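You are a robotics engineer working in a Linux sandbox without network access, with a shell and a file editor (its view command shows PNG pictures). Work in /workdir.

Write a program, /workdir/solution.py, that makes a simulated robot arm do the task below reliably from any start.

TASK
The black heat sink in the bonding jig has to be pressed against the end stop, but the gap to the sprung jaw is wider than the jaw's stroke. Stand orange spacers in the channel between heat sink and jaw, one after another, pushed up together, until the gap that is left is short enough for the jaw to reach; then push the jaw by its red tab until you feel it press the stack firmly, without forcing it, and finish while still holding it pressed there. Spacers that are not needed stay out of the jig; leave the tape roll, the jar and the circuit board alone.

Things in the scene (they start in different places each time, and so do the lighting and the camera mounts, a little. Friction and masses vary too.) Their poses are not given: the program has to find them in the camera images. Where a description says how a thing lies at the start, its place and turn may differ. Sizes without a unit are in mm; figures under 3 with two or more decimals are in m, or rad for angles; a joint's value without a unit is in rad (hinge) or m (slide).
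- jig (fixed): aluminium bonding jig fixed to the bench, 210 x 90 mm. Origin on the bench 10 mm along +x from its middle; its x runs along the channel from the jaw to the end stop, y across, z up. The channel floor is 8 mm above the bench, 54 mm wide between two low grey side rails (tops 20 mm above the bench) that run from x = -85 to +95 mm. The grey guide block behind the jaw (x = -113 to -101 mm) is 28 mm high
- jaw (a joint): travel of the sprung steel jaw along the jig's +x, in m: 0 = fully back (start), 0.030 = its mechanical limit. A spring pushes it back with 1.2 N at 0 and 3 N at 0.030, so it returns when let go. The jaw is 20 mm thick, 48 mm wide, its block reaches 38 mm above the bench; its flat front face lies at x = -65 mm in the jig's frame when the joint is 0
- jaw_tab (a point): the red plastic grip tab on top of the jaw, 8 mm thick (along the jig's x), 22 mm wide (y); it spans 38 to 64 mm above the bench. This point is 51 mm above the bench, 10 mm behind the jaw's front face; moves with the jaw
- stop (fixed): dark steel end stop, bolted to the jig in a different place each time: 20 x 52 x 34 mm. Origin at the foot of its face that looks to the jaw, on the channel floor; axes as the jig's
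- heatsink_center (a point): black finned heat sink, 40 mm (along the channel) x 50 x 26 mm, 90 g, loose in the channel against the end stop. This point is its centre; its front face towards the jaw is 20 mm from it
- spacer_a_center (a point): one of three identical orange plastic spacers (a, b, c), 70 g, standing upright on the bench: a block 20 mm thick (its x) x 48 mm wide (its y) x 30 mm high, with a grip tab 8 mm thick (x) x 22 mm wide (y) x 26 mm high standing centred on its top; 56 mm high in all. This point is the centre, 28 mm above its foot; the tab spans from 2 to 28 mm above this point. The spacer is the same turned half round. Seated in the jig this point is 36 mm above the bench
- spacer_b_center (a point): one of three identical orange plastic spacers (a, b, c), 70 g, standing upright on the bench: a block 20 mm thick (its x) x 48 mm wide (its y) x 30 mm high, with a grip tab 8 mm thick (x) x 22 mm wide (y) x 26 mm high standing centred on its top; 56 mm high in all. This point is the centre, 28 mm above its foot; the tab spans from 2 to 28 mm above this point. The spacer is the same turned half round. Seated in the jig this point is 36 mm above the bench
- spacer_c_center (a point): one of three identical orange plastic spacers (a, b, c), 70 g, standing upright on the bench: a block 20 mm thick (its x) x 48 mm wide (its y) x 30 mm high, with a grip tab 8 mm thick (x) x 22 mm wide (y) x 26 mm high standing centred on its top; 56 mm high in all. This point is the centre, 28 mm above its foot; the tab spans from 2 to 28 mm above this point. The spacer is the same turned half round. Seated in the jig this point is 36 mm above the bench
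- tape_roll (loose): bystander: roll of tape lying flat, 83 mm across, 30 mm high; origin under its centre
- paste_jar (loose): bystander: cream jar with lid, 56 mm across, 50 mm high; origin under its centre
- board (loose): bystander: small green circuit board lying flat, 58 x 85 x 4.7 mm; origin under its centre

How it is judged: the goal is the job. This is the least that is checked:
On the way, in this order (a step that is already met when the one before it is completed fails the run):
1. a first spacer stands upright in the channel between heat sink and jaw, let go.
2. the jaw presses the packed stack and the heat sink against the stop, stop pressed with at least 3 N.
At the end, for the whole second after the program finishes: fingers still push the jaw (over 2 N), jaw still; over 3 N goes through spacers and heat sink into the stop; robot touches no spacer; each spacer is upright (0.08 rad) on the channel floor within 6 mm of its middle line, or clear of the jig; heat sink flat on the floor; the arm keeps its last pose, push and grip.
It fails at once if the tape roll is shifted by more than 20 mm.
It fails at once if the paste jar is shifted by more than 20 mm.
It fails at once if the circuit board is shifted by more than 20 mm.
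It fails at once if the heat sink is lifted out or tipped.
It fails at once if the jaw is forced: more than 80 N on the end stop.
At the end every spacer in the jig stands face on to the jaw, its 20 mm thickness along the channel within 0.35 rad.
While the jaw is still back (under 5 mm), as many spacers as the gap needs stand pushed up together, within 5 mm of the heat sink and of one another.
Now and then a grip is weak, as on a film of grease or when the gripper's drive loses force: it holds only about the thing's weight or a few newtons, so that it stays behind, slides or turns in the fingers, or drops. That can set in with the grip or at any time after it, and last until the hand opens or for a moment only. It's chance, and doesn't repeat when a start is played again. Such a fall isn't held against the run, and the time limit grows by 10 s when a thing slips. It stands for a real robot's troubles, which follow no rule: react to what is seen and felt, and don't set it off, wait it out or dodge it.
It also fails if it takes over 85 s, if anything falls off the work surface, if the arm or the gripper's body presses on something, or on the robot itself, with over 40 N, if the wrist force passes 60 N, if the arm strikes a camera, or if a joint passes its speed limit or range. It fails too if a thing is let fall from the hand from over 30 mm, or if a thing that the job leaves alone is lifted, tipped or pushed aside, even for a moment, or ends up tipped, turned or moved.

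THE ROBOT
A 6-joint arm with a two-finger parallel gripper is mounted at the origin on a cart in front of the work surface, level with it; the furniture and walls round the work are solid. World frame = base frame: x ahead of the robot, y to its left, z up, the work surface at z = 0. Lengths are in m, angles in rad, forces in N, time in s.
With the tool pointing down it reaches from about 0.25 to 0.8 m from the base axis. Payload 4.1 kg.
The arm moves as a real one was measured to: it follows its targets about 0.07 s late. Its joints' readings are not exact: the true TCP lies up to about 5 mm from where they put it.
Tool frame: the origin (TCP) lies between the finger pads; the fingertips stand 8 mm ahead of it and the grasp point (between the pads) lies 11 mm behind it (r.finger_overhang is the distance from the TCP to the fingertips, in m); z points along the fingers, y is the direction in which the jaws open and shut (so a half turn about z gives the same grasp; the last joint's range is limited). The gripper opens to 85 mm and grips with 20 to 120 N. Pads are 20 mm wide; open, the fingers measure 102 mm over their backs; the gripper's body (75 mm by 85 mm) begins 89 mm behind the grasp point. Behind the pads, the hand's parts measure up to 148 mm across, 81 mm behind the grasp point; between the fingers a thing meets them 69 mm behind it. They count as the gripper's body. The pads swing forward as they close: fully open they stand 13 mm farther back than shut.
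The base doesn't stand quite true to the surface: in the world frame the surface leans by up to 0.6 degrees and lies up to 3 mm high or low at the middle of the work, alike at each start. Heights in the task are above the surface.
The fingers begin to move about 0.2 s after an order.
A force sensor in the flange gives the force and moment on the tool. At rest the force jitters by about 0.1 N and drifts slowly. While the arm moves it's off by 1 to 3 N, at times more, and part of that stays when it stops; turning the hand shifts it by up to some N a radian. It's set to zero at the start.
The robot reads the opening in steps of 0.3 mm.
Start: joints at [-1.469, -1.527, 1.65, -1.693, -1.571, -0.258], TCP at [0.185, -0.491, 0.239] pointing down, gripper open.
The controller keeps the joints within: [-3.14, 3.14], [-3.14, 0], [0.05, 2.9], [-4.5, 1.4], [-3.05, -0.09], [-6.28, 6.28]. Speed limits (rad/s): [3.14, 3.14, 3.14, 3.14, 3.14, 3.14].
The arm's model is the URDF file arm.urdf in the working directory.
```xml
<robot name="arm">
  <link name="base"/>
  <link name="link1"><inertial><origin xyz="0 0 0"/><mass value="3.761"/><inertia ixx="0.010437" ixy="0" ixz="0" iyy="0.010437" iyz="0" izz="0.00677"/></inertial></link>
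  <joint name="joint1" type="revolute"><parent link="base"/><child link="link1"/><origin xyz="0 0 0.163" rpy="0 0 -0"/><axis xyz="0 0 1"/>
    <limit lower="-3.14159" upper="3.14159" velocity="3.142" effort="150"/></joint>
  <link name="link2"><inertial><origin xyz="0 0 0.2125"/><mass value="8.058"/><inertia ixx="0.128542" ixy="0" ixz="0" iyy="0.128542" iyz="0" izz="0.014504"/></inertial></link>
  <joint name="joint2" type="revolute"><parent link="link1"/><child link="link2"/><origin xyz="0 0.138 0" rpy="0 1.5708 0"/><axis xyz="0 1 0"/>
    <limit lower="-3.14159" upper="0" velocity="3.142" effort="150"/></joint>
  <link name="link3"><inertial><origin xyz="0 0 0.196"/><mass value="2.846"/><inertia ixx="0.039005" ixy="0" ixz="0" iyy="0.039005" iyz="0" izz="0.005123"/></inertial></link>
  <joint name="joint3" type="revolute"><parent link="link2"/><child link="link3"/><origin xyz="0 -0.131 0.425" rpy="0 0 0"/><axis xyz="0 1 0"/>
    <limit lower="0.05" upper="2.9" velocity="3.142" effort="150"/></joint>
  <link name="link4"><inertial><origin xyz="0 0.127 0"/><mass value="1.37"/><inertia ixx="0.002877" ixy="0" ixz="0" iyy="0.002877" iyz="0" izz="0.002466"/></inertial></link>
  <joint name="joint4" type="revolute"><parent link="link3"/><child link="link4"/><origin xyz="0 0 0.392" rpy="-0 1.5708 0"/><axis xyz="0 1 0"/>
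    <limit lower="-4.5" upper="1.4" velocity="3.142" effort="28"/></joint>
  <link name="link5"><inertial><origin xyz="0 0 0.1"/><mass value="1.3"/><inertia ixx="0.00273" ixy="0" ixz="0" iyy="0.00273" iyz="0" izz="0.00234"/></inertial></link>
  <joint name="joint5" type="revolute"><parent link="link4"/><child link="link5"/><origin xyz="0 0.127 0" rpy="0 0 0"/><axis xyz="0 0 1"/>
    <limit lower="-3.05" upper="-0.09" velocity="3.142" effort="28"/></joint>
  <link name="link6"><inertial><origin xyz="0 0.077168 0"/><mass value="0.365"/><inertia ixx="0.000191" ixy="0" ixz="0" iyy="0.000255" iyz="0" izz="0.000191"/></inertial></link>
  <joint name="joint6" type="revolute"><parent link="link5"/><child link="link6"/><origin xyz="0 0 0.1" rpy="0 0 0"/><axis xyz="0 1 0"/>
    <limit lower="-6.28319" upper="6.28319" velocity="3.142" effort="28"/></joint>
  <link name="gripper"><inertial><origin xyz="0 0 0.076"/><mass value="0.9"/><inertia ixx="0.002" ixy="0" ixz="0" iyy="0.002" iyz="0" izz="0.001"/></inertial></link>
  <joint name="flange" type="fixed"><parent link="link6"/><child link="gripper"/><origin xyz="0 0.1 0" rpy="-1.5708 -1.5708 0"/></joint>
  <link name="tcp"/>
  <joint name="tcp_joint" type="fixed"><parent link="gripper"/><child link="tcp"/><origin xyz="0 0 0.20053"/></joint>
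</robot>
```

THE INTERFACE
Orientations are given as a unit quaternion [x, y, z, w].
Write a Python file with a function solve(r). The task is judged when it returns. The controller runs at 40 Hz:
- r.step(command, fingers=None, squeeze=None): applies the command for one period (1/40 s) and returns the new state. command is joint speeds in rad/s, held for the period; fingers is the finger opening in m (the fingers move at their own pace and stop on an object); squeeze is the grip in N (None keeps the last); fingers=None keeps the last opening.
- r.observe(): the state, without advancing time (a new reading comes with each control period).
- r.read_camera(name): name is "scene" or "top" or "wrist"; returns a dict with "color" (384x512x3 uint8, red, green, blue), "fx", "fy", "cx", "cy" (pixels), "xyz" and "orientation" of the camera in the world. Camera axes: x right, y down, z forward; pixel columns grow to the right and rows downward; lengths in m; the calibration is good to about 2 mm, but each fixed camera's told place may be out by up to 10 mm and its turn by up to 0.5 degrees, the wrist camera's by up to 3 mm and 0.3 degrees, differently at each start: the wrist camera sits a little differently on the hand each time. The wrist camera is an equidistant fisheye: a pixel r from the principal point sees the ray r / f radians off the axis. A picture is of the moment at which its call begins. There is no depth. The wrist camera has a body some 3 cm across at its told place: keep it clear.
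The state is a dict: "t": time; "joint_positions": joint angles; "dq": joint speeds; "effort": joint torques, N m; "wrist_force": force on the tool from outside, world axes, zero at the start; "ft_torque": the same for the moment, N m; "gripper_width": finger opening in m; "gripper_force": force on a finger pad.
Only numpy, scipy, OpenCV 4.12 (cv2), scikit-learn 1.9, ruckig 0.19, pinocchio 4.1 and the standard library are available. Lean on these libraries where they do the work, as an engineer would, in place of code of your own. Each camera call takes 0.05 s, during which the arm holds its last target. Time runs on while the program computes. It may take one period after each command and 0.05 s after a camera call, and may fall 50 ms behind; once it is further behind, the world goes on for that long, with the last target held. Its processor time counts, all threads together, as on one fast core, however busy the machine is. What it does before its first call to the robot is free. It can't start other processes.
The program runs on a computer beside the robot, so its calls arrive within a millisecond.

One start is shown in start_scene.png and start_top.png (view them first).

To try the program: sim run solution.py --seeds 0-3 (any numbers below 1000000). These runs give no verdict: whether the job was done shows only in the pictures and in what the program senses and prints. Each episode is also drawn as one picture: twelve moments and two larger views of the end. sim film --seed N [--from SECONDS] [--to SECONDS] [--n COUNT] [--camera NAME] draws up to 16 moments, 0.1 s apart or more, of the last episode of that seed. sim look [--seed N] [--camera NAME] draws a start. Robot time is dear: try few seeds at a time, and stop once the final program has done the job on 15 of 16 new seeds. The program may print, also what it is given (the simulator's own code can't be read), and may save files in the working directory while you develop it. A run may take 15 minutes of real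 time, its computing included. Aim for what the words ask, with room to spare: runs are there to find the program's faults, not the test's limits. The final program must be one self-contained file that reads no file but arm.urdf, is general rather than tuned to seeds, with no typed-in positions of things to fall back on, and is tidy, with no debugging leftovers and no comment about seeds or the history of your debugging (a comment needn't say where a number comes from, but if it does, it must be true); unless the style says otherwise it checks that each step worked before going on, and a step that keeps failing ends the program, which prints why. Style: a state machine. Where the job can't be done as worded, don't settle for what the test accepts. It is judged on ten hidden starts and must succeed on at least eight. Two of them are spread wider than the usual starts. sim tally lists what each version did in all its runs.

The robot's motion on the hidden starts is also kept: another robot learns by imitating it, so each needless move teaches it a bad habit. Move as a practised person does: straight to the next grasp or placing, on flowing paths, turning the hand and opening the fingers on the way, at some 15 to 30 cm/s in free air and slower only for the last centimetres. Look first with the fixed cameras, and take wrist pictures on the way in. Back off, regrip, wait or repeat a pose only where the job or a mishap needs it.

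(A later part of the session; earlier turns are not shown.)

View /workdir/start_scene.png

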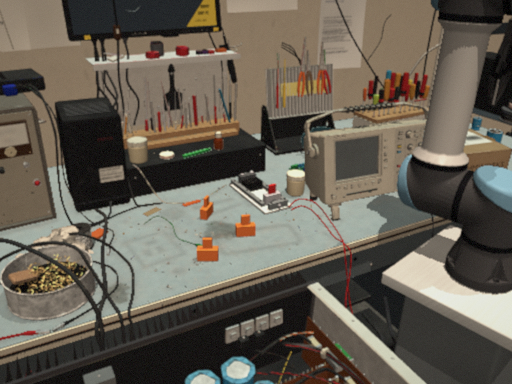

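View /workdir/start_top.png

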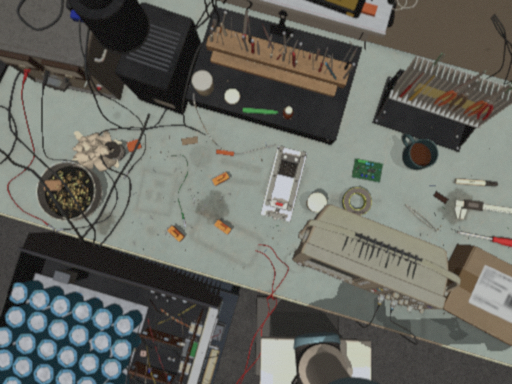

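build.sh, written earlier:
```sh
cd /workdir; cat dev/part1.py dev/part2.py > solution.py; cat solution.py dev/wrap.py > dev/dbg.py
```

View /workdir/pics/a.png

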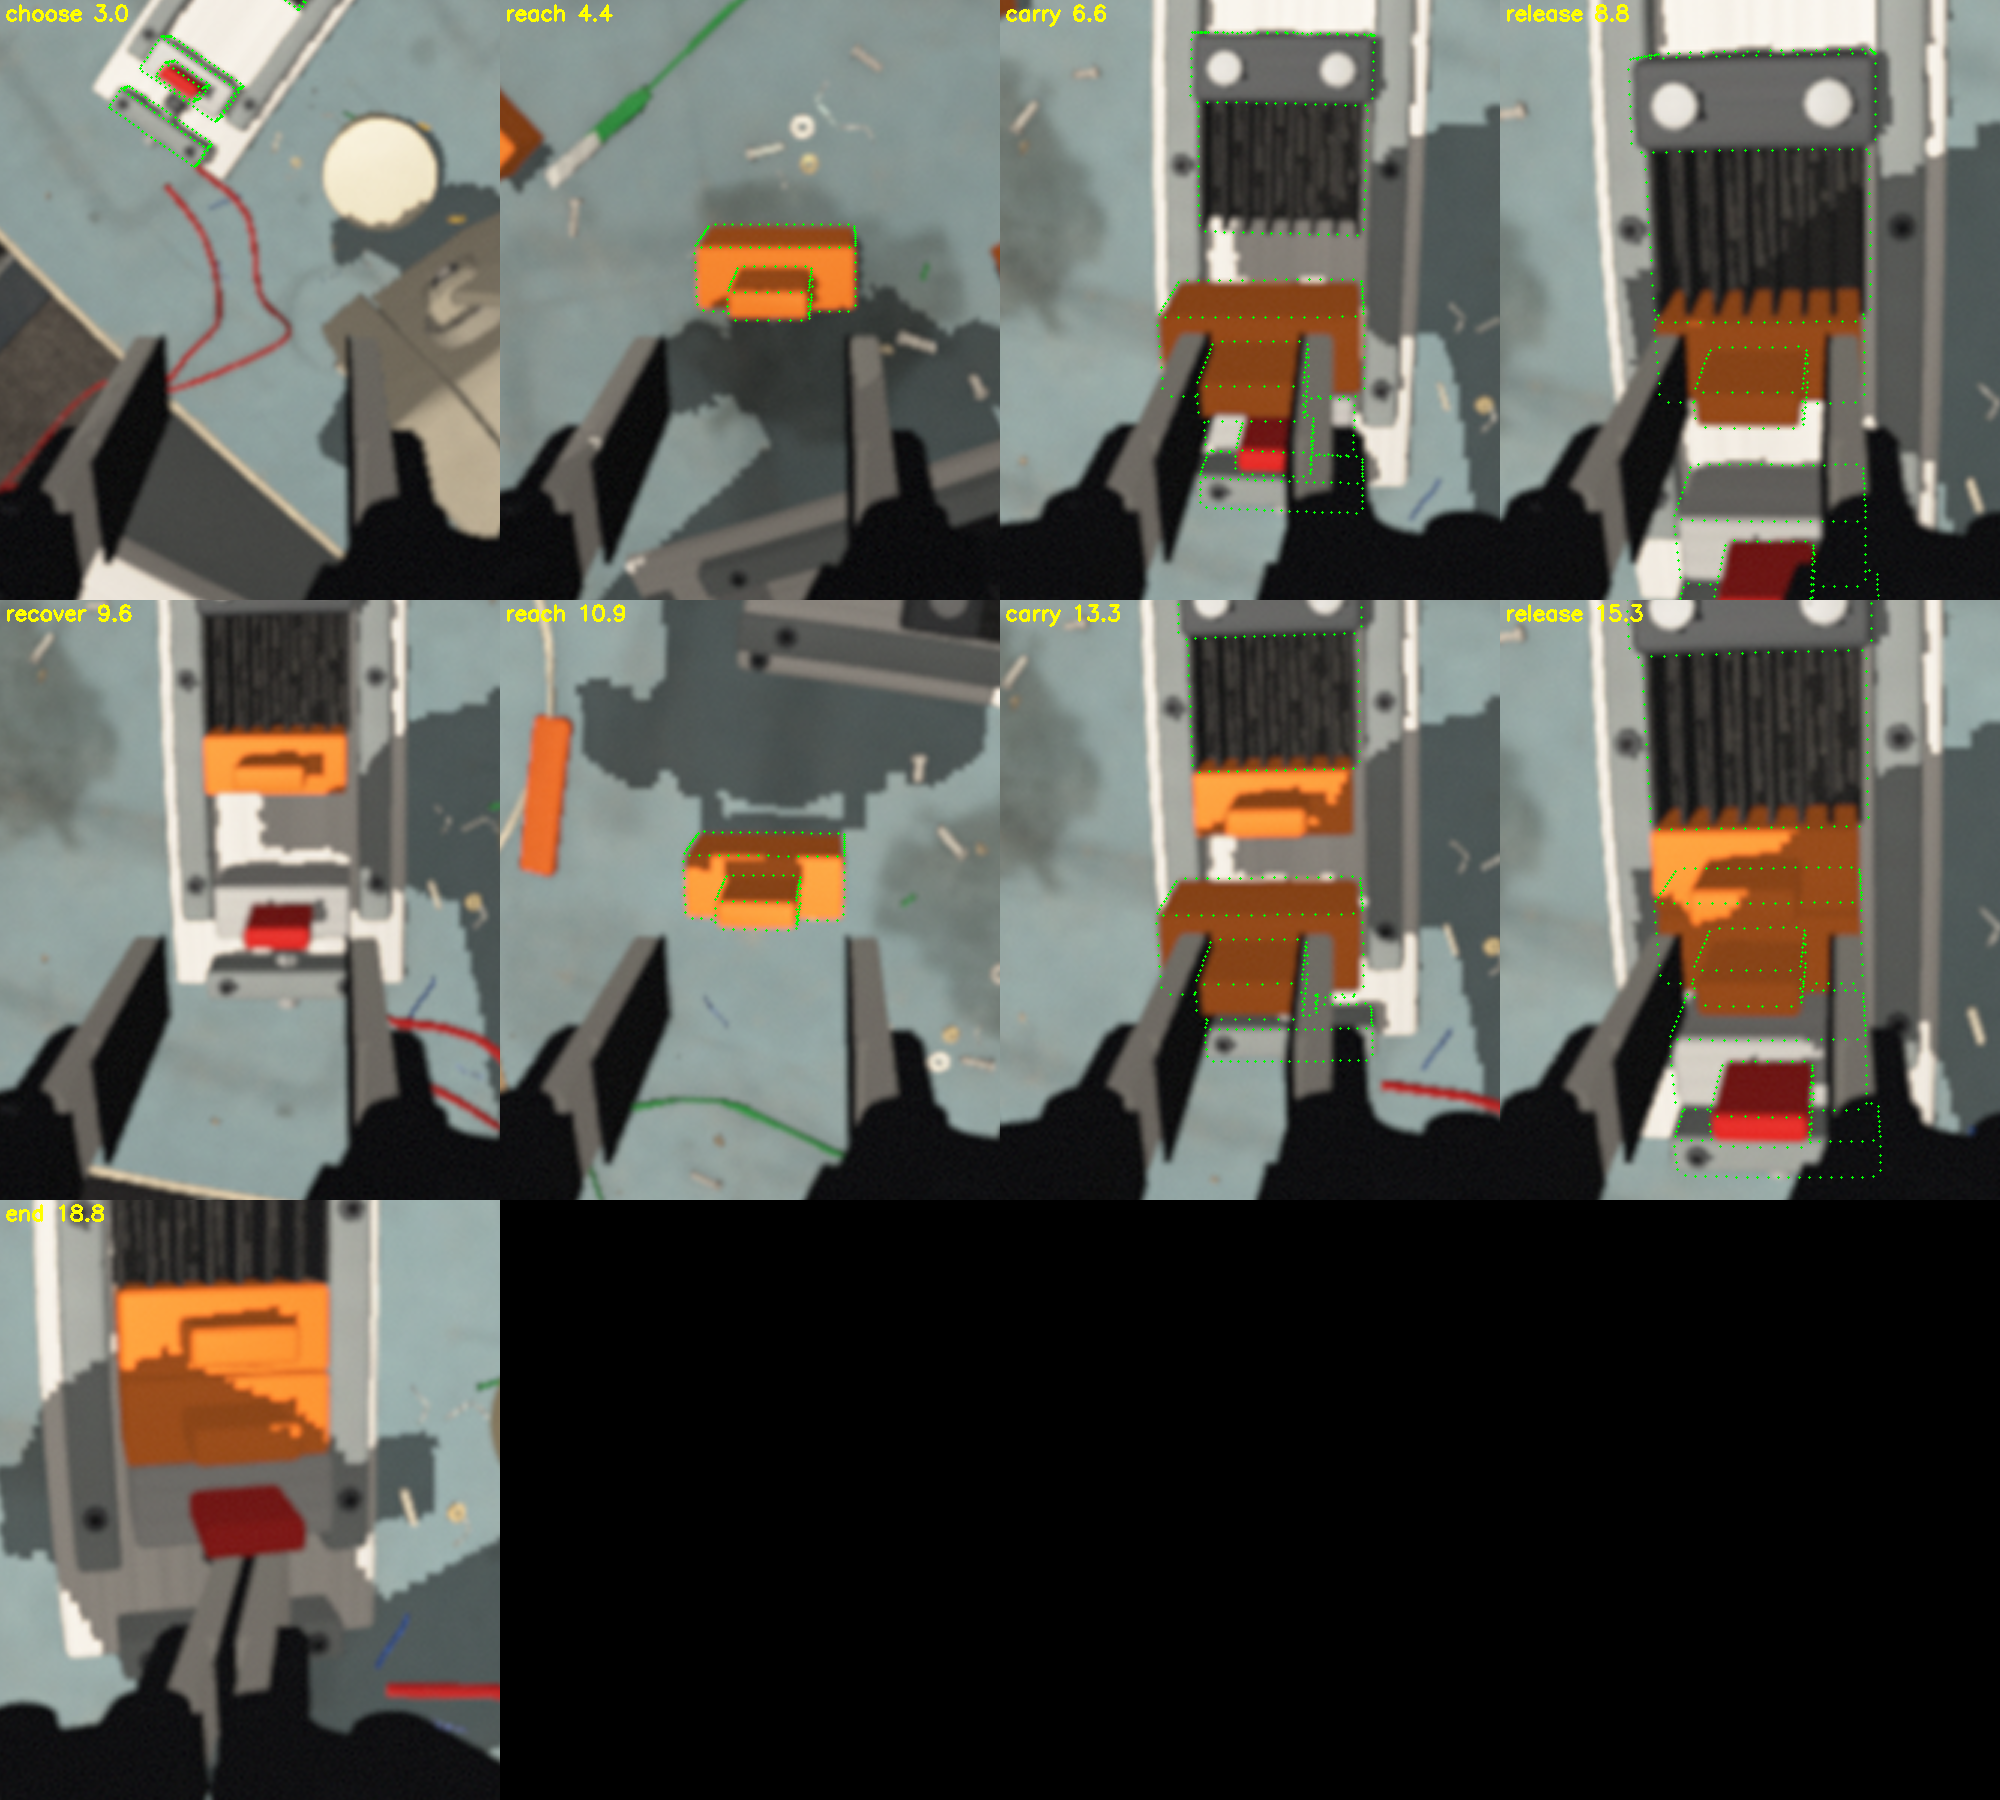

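```bash
cd /workdir; python - <<'E'
s=open('dev/part1.py').read()
def rep(a,b):
    global s
    assert s.count(a)==1,(a,s.count(a));s=s.replace(a,b)
def between(a,b,new):
    global s
    i=s.index(a);j=s.index(b,i);s=s[:i]+new+s[j:]
rep('"""The jig from its rail screws and stop bolts, sought within reach; None if not found."""','"""The jig\'s pose from its rail screws, sought within reach; None if they aren\'t found."""')
rep('''    pose = jig.pose * frame(fit.x[:3] * MM, fit.x[3] / 100)
    return Jig(pose, find_stop(view, Jig(pose, jig.stop), spacers))
''','''    return jig.pose * frame(fit.x[:3] * MM, fit.x[3] / 100)
''')
rep("the old value if they don't show","None if they don't show")
rep("        return jig.stop\n","        return None\n")
open('dev/part1.py','w').write(s)
s=open('dev/part2.py').read()
rep('''        return pin.SE3(pin.framesForwardKinematics(self.model, self.data, joints)
                       or self.data.oMf[self.tcp])
''','''        pin.framesForwardKinematics(self.model, self.data, joints)
        return self.data.oMf[self.tcp].copy()
''')
rep('''        self.forces.append(np.array(self.state["wrist_force"]))
''','''        self.forces.append(np.array(self.state["wrist_force"]))
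        if self.gripping:
            self.last_grip = wanted.translation
''')
rep('''    @property
    def target(self):''','''    @property
    def gripping(self):
        return self.state["gripper_force"] > 0.3

    @property
    def target(self):''')
rep("what was held is gone\n","what was held is gone\n        self.last_grip = None           # where the pads last felt something\n")
rep("HOP_HEIGHT = 105","HOP_HEIGHT = 108")
rep("self.jig, self.spacers, self.homes = None, [], []","self.jig, self.stops, self.spacers, self.homes = None, [], [], []")
between("    def update_jig","    def refit",'''    def update_jig(self, view, reach=8 * MM, move_all=False):
        """Refit the jig and its stop; the spacers on it (or all of them) move with it."""
        pose = fit_jig(view, self.jig, self.spacers, reach)
        if pose is None:
            return False
        change = pose * self.jig.pose.inverse()
        if move_all:
            change = frame(pose.translation - self.jig.pose.translation)
            self.homes = [change * home for home in self.homes]
        self.spacers = [change * spacer if move_all or self.on_jig(spacer) else spacer
                        for spacer in self.spacers]
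        self.jig.pose = pose
        stop = find_stop(view, self.jig, self.spacers)
        if stop is not None:
            self.stops.append(stop)
            self.jig.stop = np.median(self.stops)
        return bool(self.stops)

''')
between("    def fly","    # The states",'''    def depart(self, tool):
        """Rise to the tool pose's height and, once clear, set off towards it."""
        arm, height = self.arm, tool.translation[2]
        if arm.goal[2] < height:
            arm.move(tool, FREE_SPEED, HEIGHT)
            arm.run(lambda: arm.target[2] > height - 38 * MM)
        arm.move(tool, FREE_SPEED, LEVEL)

    def fly(self, tool, lead=0.2):
        """Go over to the tool pose, and return when this much time is left to go."""
        arm = self.arm
        self.depart(tool)
        if arm.goal[2] > tool.translation[2]:
            arm.finish(lead + 0.5)
            arm.move(tool, FREE_SPEED, HEIGHT)
        arm.finish(lead)

''')
rep('''        if len(packed) >= self.needed and not astray:
''','''        if len(packed) >= self.needed and not astray:
            self.index = None
''')
rep("arm.finish(0.15 if standing else 0.0)","arm.finish(0.25 if standing else 0.0)")
rep("arm.least_opening = self.grasp.width - 5 * MM","arm.least_opening = 0.45 * self.grasp.width")
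rep('''        arm.finish(0.05)
        return self.seat
''','''        try:
            arm.finish(0.1)
        except Bump:
            if (arm.tool * self.grasp.grip).translation[2] > self.bench + FLOOR + 8 * MM:
                raise
            arm.shift(2 * MM * HEIGHT, NEAR_SPEED)
            arm.wait_for(lambda: False, 0.3)
        return self.seat
''')
rep('''        if not self.update_jig(view) and not self.update_jig(view, 30 * MM):''','''        if not (self.update_jig(view) or self.update_jig(view, 30 * MM)):''')
rep("self.grasp.width + 8 * MM, 1.0)","self.grasp.width + 3 * MM, 1.0)")
between("    def release","    def set_aside",'''    def release(self):
        """Let go, and check in a picture on the way out that the spacer stands packed."""
        arm, placed = self.arm, self.index
        self.let_go()
        self.spacers[placed] = upright(self.spacers[placed], self.bench + FLOOR)
        following = self.choose()
        if following is None:
            return None
        above = self.above_grasp() if following == self.reach else self.above_jaw()
        self.depart(above)
        arm.run(lambda: arm.target[2] > self.bench + HOP_HEIGHT - 9 * MM)
        view, self.index = arm.look(), placed
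        self.update_jig(view)
        fit = self.refit([view], self.spacers[placed], SEATED)
        self.spacers[placed] = upright(fit.pose, self.bench + FLOOR)
        if fit.share < GOOD_FIT or placed not in self.stack()[0]:
            arm.brake()
            raise Mishap("the spacer does not stand upright against the stack")
        return self.choose

''')
rep('''            self.last_seen, arm.least_opening = arm.tool.translation, 0.0''','''            self.last_seen, arm.least_opening = arm.last_grip, 0.0''')
rep("arm.wait_for(lambda: arm.width > 30 * MM or arm.target[2] > self.bench + 70 * MM, 0.6)","arm.wait_for(lambda: not arm.gripping, 0.6)")
between("    def relocate","    def at_rest",'''    def relocate(self, views):
        """Keep the spacers that still fit their poses, and search for those that don't."""
        kept, suspect = [], self.index
        for self.index, pose in enumerate(self.spacers):
            pose = self.at_rest(pose)
            fit = self.refit(views if self.index == suspect else views[:1], pose,
                             STANDING if tilt_of(pose) == 0 else ASKEW)
            if self.index != suspect and not views[0].sees(pose.translation[None]).all():
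                kept.append(pose)
            elif fit.share >= GOOD_FIT:
                kept.append(self.at_rest(fit.pose))
        for _ in range(3 - len(kept)):
            fit = search_spacer(views, self.last_seen, kept, self.jig)
            if fit.share < 0.6:
                break
            kept.append(self.at_rest(fit.pose))
        self.spacers, self.index = kept, None

''')
between("    def reach_jaw","    def press",'''    def above_jaw(self):
        return self.jaw_tool(JAW_TAB_BACK - JAW_CLEARANCE, HOP_HEIGHT - FINGERTIP)

    def reach_jaw(self):
        """Shut the fingers on the way, and come down behind the jaw's tab."""
        arm = self.arm
        self.last_seen = to_world(self.jig.pose, (self.stack()[1], 0, 0))
        arm.opening = 0.0
        self.fly(self.above_jaw(), 0.3)
        arm.move(self.jaw_tool(JAW_TAB_BACK - JAW_CLEARANCE, PRESS_HEIGHT), 0.15)
        arm.finish(0.1)
        if not arm.wait_for(lambda: arm.width < 3 * MM, 0.5):
            raise Mishap("the fingers did not shut")
        return self.press

''')
s=s.replace(", 47 * MM)",", PRESS_HEIGHT)").replace("speed = 0.009 if","speed = 0.012 if").replace("contact - 5 * MM","contact - 4 * MM")
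rep("MOST_MISHAPS = 6","PRESS_HEIGHT = 47 * MM          # of the fingertips above the bench\nJAW_CLEARANCE = 8 * MM\nMOST_MISHAPS = 6")
open('dev/part2.py','w').write(s)
s=open('dev/part1.py').read()
rep("HELD = np","SEATED = np.array([5 * MM, 3 * MM, 0.3 * MM, 0.003, 0.003, 0.1])\nHELD = np")
open('dev/part1.py','w').write(s)
s=open('dev/wrap.py').read()
between("    def fj","    g['fit",'''    def fj(v,j,*a):
        f=_fj(v,j,*a);st=f is not None and find_stop(v,Jig(f,j.stop),a[0])
        ev('jig '+(str(_n(f)[:4])+' gap %.2f'%((st+.025)*1e3 if st else -1) if f is not None else 'NONE'));R.pics[-1]['jig']=(j.pose if f is None else f).homogeneous,st or j.stop;return f
''')
open('dev/wrap.py','w').write(s)
E
sh dev/build.sh; sim run dev/dbg.py --seeds 3-6
```

```text
seed 3: ran (23.52 s)
  peaks (forces smoothed over 0.04 s; joint_speed as a share of its limit): {'wrist_N': 21.56, 'joint_speed': 0.48}
  printed:
    Pressing 3 spacers in a gap of 82.6 mm with 16 N. 0.6
    data/r_0.4839_0.1834.pkl
    2.80 choose jig [560.6, 167.3, 2.3, 18.9] gap 82.04
    4.15 reach spacer [478.5, 308.8, 0.7, 16.2, 0.1, -0.0] d=[-0.1, -2.2, -1.6, 5.8, 0.1, -0.0] share 1.00 n 77
    6.20 carry spacer [562.5, 169.4, 74.9, 18.8, -0.8, -0.0] d=[-0.3, -1.0, -0.7, 0.1, -0.8, 0.0] share 1.00 n 41
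    6.20 carry jig [560.8, 165.3, 2.2, 19.0] gap 83.01
    8.50 choose jig NONE
    8.50 choose spacer [568.0, 166.9, 10.2, 19.6, 0.0, -0.0] d=[-0.4, 0.2, -0.0, 0.6, 0.0, -0.0] share 1.00 n 15
    9.35 reach spacer [531.3, 337.7, 0.5, -23.2, 0.0, -0.0] d=[1.7, -3.0, -1.9, -2.2, 0.0, -0.0] share 1.00 n 78
    11.43 carry spacer [544.7, 165.5, 75.0, 17.7, -0.7, -0.0] d=[-0.2, -1.0, -0.6, -0.0, -0.6, 0.0] share 1.00 n 41
    11.43 carry jig [560.3, 165.4, 0.9, 19.5] gap 82.59
    13.68 choose jig [560.3, 165.3, 1.1, 19.1] gap 82.62
    13.68 choose spacer [555.4, 164.8, 9.1, 18.4, -0.0, -0.0] d=[6.7, 0.3, 0.0, -0.7, -0.0, -0.0] share 1.00 n 30
    14.75 reach spacer [488.8, 392.4, -0.4, -71.1, 0.1, -0.0] d=[2.1, -1.6, -2.7, 2.2, 0.1, -0.0] share 1.00 n 73
    17.05 carry spacer [524.5, 161.8, 73.6, 16.8, -1.2, 0.0] d=[0.1, -0.9, -0.7, -0.4, -1.2, 0.0] share 1.00 n 42
    17.05 carry jig [560.6, 165.8, 1.7, 18.6] gap 82.13
    19.35 choose jig NONE
    19.35 choose spacer [532.4, 160.8, 9.7, 18.0, -0.0, -0.0] d=[3.8, 0.2, -0.0, -0.6, -0.0, -0.0] share 0.84 n 31
    19.35 reach_jaw start
    20.07 press start
seed 4: ran (17.87 s)
  peaks (forces smoothed over 0.04 s; joint_speed as a share of its limit): {'wrist_N': 18.24, 'joint_speed': 0.46}
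  printed:
    Pressing 2 spacers in a gap of 63.5 mm with 16 N. 0.0
    data/r_0.4823_0.1904.pkl
    2.95 choose jig [551.1, 206.0, -1.9, -18.8] gap 63.51
    4.33 reach spacer [581.4, 303.7, -4.6, -62.0, 0.0, -0.1] d=[0.5, 1.9, -2.7, 0.8, 0.0, -0.1] share 0.97 n 79
    6.15 carry spacer [537.9, 210.9, 71.6, -19.5, -0.8, 0.0] d=[0.1, -0.9, 0.1, 0.9, -0.8, 0.0] share 0.95 n 41
    6.15 carry jig [551.6, 205.1, -2.5, -19.4] gap 63.55
    8.40 choose jig [551.5, 205.0, -3.2, -19.3] gap 63.55
    8.40 choose spacer [539.6, 207.8, 4.8, -18.6, 0.0, -0.0] d=[-0.6, 0.4, -0.0, 0.8, 0.0, -0.0] share 1.00 n 16
    9.18 reach spacer [549.0, 369.7, -7.8, -42.5, -0.0, 0.0] d=[-2.4, 2.3, -5.9, 9.9, -0.0, 0.0] share 0.94 n 67
    11.22 carry spacer [517.4, 214.8, 71.3, -20.1, 1.1, 0.1] d=[0.2, -0.9, 1.2, -0.1, 1.1, 0.1] share 0.98 n 42
    11.22 carry jig [551.6, 205.3, -2.6, -19.2] gap 63.55
    13.68 choose jig [551.4, 205.2, -2.7, -19.2] gap 63.55
    13.68 choose spacer [525.1, 210.8, 5.2, -18.6, -0.0, -0.0] d=[4.7, 0.4, -0.0, 0.6, -0.0, -0.0] share 0.91 n 33
    13.68 reach_jaw start
    14.43 press start
seed 5: ran (12.72 s, 0.07 s of it while the program computed)
  peaks (forces smoothed over 0.04 s; joint_speed as a share of its limit): {'wrist_N': 17.64, 'joint_speed': 0.58}
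  printed:
    Pressing 1 spacers in a gap of 33.9 mm with 15 N. -1.9
    data/r_0.4580_0.1901.pkl
    3.02 choose jig [596.1, 156.7, -1.0, -9.5] gap 33.92
    4.38 reach spacer [615.4, 284.9, -4.1, -147.7, -0.0, 0.0] d=[-3.6, -1.9, -3.1, 9.4, -0.0, 0.0] share 0.95 n 65
    6.67 carry spacer [552.5, 161.5, 72.3, -13.5, 0.1, -0.0] d=[-0.2, -1.5, -0.1, -1.4, 0.2, -0.0] share 0.98 n 42
    6.67 carry jig [598.1, 156.5, -0.7, -9.7] gap 33.91
    9.00 choose jig [598.0, 156.5, -0.8, -9.6] gap 33.91
    9.00 choose spacer [555.9, 160.7, 7.1, -6.3, 0.0, -0.0] d=[-0.2, 0.0, -0.0, 3.3, 0.0, -0.0] share 1.00 n 18
    9.00 reach_jaw start
    9.70 press start
seed 6: ran (24.17 s)
  peaks (forces smoothed over 0.04 s; joint_speed as a share of its limit): {'wrist_N': 20.69, 'joint_speed': 0.65}
  printed:
    Pressing 3 spacers in a gap of 70.0 mm with 16 N. 0.9
    data/r_0.4641_0.1724.pkl
    2.77 choose jig [544.0, 129.6, 3.0, -20.1] gap 69.52
    4.10 reach spacer [468.7, 301.5, 0.8, -125.1, 0.0, 0.0] d=[-0.7, -4.2, -2.2, 0.6, 0.0, 0.0] share 0.96 n 73
    6.22 carry spacer [533.5, 133.4, 76.2, -21.6, -0.5, -0.0] d=[0.2, -2.0, 0.0, 1.4, -0.4, -0.0] share 0.98 n 41
    6.22 carry jig [543.3, 125.9, 2.4, -20.5] gap 70.00
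    8.47 choose jig [543.1, 125.7, 2.4, -20.4] gap 70.20
    8.47 choose spacer [537.5, 127.5, 10.4, -19.5, 0.0, -0.0] d=[-0.9, 0.6, -0.0, 0.9, 0.0, -0.0] share 1.00 n 17
    9.50 reach spacer [628.9, 304.9, 0.7, -151.5, -0.0, -0.0] d=[-0.7, -1.9, -2.2, 5.6, -0.0, -0.0] share 0.98 n 61
    11.75 carry spacer [516.5, 133.3, 75.1, -22.8, -1.7, 0.0] d=[0.2, -1.6, -0.6, 0.4, -1.6, 0.0] share 0.98 n 42
    11.75 carry jig [543.1, 126.1, 2.7, -20.5] gap 69.99
    14.07 choose jig [543.0, 125.9, 2.5, -20.4] gap 69.98
    14.07 choose spacer [524.3, 130.3, 10.5, -18.3, -0.0, -0.0] d=[5.9, 0.4, -0.0, 2.1, -0.0, -0.0] share 1.00 n 30
    15.40 reach spacer [529.3, 443.6, -0.2, 9.7, 0.0, -0.0] d=[-1.6, -0.3, -3.1, -0.8, 0.0, -0.0] share 1.00 n 69
    17.98 carry spacer [494.9, 138.0, 75.8, -19.6, -0.7, -0.0] d=[-0.0, -1.9, -0.1, 0.4, -0.7, 0.0] share 0.98 n 41
    17.98 carry jig [543.1, 126.4, 2.5, -20.5] gap 69.97
    20.27 choose jig [542.9, 126.3, 2.7, -20.3] gap 69.98
    20.27 choose spacer [505.5, 134.6, 10.7, -22.6, -0.0, -0.0] d=[6.6, 0.5, -0.0, -2.3, -0.0, -0.0] share 0.94 n 31
    20.27 reach_jaw start
    20.98 press start
seed 3 drawn, picture: /workdir/pics/film_20_3.png
seed 4 drawn, picture: /workdir/pics/film_20_4.png
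seed 5 drawn, picture: /workdir/pics/film_20_5.png
seed 6 drawn, picture: /workdir/pics/film_20_6.png
4 run
```

```bash
cd /workdir; sed -i 's/\[330:930,420:920\]/[130:830,420:920]/' dev/show.py; python dev/show.py data/r_0.4839_0.1834.pkl
```

View /workdir/pics/a.png

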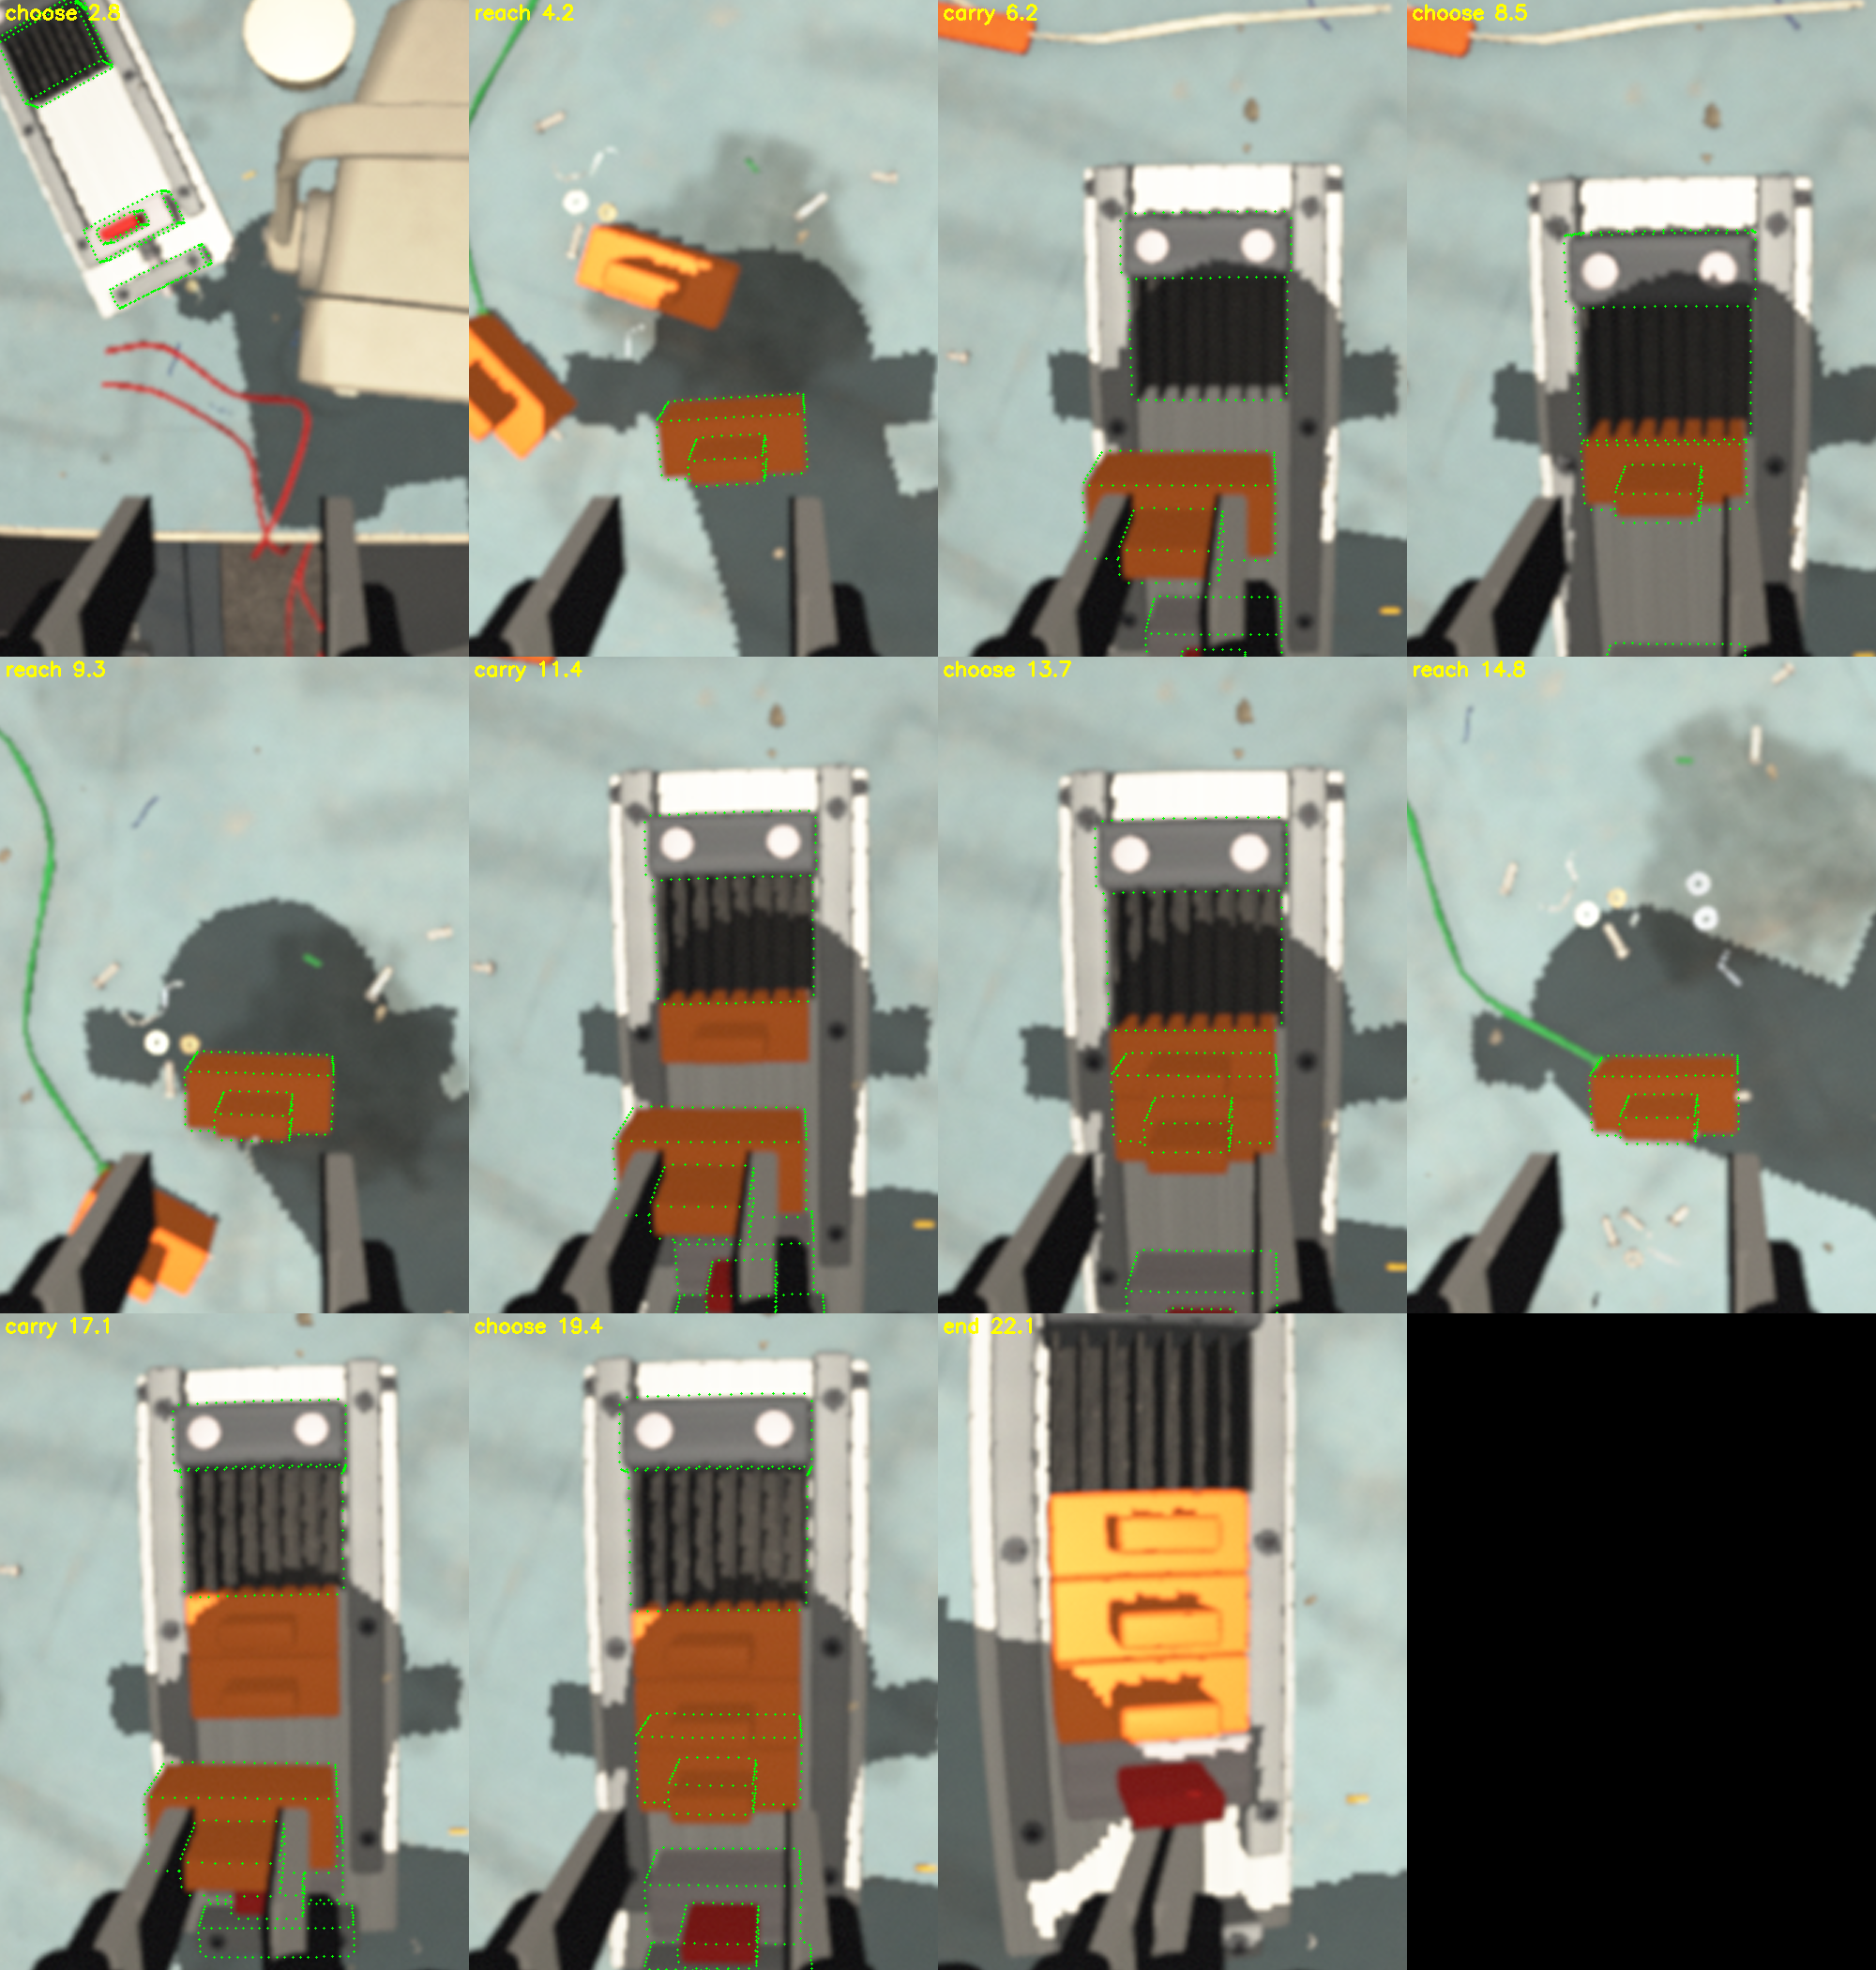

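```bash
cd /workdir; cat > dev/ed.py <<'E'
class F:
    def __init__(s,p): s.p=p;s.s=open(p).read()
    def rep(s,a,b):
        assert s.s.count(a)==1,(a,s.s.count(a));s.s=s.s.replace(a,b);s.save()
    def between(s,a,b,new):
        i=s.s.index(a);j=s.s.index(b,i);s.s=s.s[:i]+new+s.s[j:];s.save()
    def save(s): open(s.p,'w').write(s.s)
E
python - <<'E'
import sys;sys.path.insert(0,'dev');from ed import F
f=F('dev/part1.py')
f.rep("box((-40, 40), (-48, 48), (-150, -80))","box((-40, 17), (-48, 48), (-150, -100))")
f.rep("return np.r_[error.ravel(), x[2] / 15]","return np.r_[error.ravel(), x[2] * MM / reach]")
f.rep("< min(4, len(screws)):","< (4 if reach > 15 * MM else 3):")
E
sh dev/build.sh
cat > dev/stat.py <<'E'
import sys,pickle,glob;sys.path.insert(0,'dev');sys.path.insert(0,'.')
import numpy as np,solution as S,pinocchio as pin,itertools
from probe import fk
for f in sys.argv[1:]:
    pics,log,ev=pickle.load(open(f,'rb'));out=[]
    J=[p for p in pics if 'jig' in p];R=J[-1]['jig'][0][:3,:3];gap=np.median([p['jig'][1] for p in J])+.025
    for k,g in itertools.groupby(log,lambda l:l[0]):
        g=list(g);P=np.array([fk(l[1]['joint_positions']).translation for l in g])@R*1e3;Q=np.array([fk(l[3]).translation for l in g])@R*1e3
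        Fo=np.array([l[1]['wrist_force'] for l in g])@R
        if k=='close':zg=P[-1,2]
        if k=='seat':out.append('[dx %.1f dz %.1f lift %.1f F %.0f,%.0f g%.0f]'%(P[:,0].max()-Q[0,0]+.3,P[-1,2]-Q[0,2],P[-1,2]-zg,np.ptp(Fo[:,0]),np.ptp(Fo[:,2]),min(l[1]['gripper_force'] for l in g)))
        if k=='press':
            gf=np.array([l[1]['gripper_force'] for l in g]);a=np.argmax(gf>.3);b=np.argmax(gf>2.6)
            out.append('travel %.1f pred %.1f'%(P[b,0]-(P[a,0]+P[a-1,0])/2,(gap*1e3-9.2)%20+9.2))
    e=[l[1] for l in log if l[0]=='end']
    print(f[7:-4],*out,'endgrip %.1f'%e[-1]['gripper_force'])
E
mv dev/stat.py dev/stats.py; python dev/stats.py data/r_*
cat > dev/t2.py <<'E'
import sys,pickle,glob;sys.path.insert(0,'dev');sys.path.insert(0,'.')
import numpy as np,solution as S,pinocchio as pin
from probe import fk
np.set_printoptions(precision=1,suppress=True,linewidth=200)
for f in sorted(glob.glob('data/r_*')):
    pics,log,ev=pickle.load(open(f,'rb'));zj=np.median([p['jig'][0][2,3] for p in pics if 'jig' in p])
    for p in pics:
        if p['state'] in('reach','carry') and 'fits' in p:
            v=S.View(p,True,S.hand_solids(fk(p['s']['joint_positions']),p['s']['gripper_width']));P=pin.SE3(p['fits'][0]);o=[]
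            for b in (.35,.6):
                S.EDGE_BIAS=b;r=S.fit_spacer([v],P,np.array([.01,.01,.03,.003,.003,.3]),[],[]);o+=['%.1f (%.2f %d)'%((r.pose.translation[2]-(zj if p['state']=='reach' else P.translation[2]))*1e3,r.share,r.points)]
            print(f[7:13],p['state'],P.translation*1e3,*o)
E
python dev/t2.py
```

```text
0.4580_0.1901 [dx 2.8 dz -6.5 lift 9.0 F 5,14 g33] travel 14.4 pred 13.9 endgrip 7.2
0.4641_0.1724 [dx 4.2 dz -4.6 lift 9.1 F 5,15 g32] [dx 4.6 dz -5.2 lift 9.6 F 4,12 g32] [dx 4.7 dz -4.7 lift 10.2 F 6,17 g32] travel 10.2 pred 10.0 endgrip 8.0
0.4823_0.1904 [dx 3.7 dz -5.2 lift 8.8 F 4,12 g33] [dx 4.5 dz -6.3 lift 9.2 F 6,16 g32] travel 23.9 pred 23.5 endgrip 7.3
0.4839_0.1834 [dx 4.0 dz -5.5 lift 8.8 F 5,12 g32] [dx 4.9 dz -3.9 lift 9.2 F 5,14 g32] [dx 4.2 dz -5.3 lift 9.6 F 5,12 g32] travel 23.5 pred 22.6 endgrip 8.3
0.4845_0.2021 [dx 4.2 dz -6.6 lift 6.1 F 5,3 g4] [dx 5.4 dz -3.1 lift 9.1 F 5,15 g32] travel 12.4 pred 11.6 endgrip 7.6
0.4580 reach [615.4 284.9  -4.1] -6.0 (0.97 77) -2.6 (0.97 77)
0.4580 carry [552.5 161.5  72.3] -1.0 (0.98 52) 0.5 (0.98 52)
0.4641 reach [468.7 301.5   0.8] -3.2 (0.97 74) -0.4 (0.97 73)
0.4641 carry [533.5 133.4  76.2] -1.5 (0.98 52) -1.0 (0.98 53)
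0.4641 reach [628.9 304.9   0.7] -4.3 (0.99 78) -1.0 (0.97 76)
0.4641 carry [516.5 133.3  75.1] -2.0 (0.98 52) -1.3 (0.98 52)
0.4641 reach [529.3 443.6  -0.2] -4.2 (0.99 79) -2.0 (1.00 79)
0.4641 carry [494.9 138.   75.8] -2.6 (1.00 52) -1.2 (0.98 53)
0.4823 reach [581.4 303.7  -4.6] -3.6 (0.99 79) -0.4 (0.97 79)
0.4823 carry [537.9 210.9  71.6] -3.1 (0.98 52) -1.3 (0.96 52)
0.4823 reach [549.  369.7  -7.8] -5.9 (0.97 80) -3.8 (0.95 80)
0.4823 carry [517.4 214.8  71.3] 0.1 (0.98 53) 1.2 (0.98 53)
0.4839 reach [478.5 308.8   0.7] -2.1 (1.00 77) 0.6 (1.00 77)
0.4839 carry [562.5 169.4  74.9] -2.5 (1.00 52) -0.8 (0.98 52)
0.4839 reach [531.3 337.7   0.5] -2.4 (1.00 78) 0.2 (1.00 78)
0.4839 carry [544.7 165.5  75. ] -2.5 (1.00 52) -0.7 (1.00 52)
0.4839 reach [488.8 392.4  -0.4] -3.8 (0.99 78) -0.9 (1.00 78)
0.4839 carry [524.5 161.8  73.6] -2.0 (1.00 52) -0.7 (1.00 52)
0.4845 reach [529.4 335.1  -0. ] -2.0 (0.97 77) 1.6 (0.97 77)
0.4845 carry [504.1 201.1  73. ] -2.6 (1.00 53) -1.5 (1.00 53)
0.4845 reach [615.4 303.4   0. ] -1.0 (1.00 78) 1.8 (1.00 78)
0.4845 carry [484.9 202.7  73.1] -1.9 (0.98 53) -0.6 (0.96 54)
```

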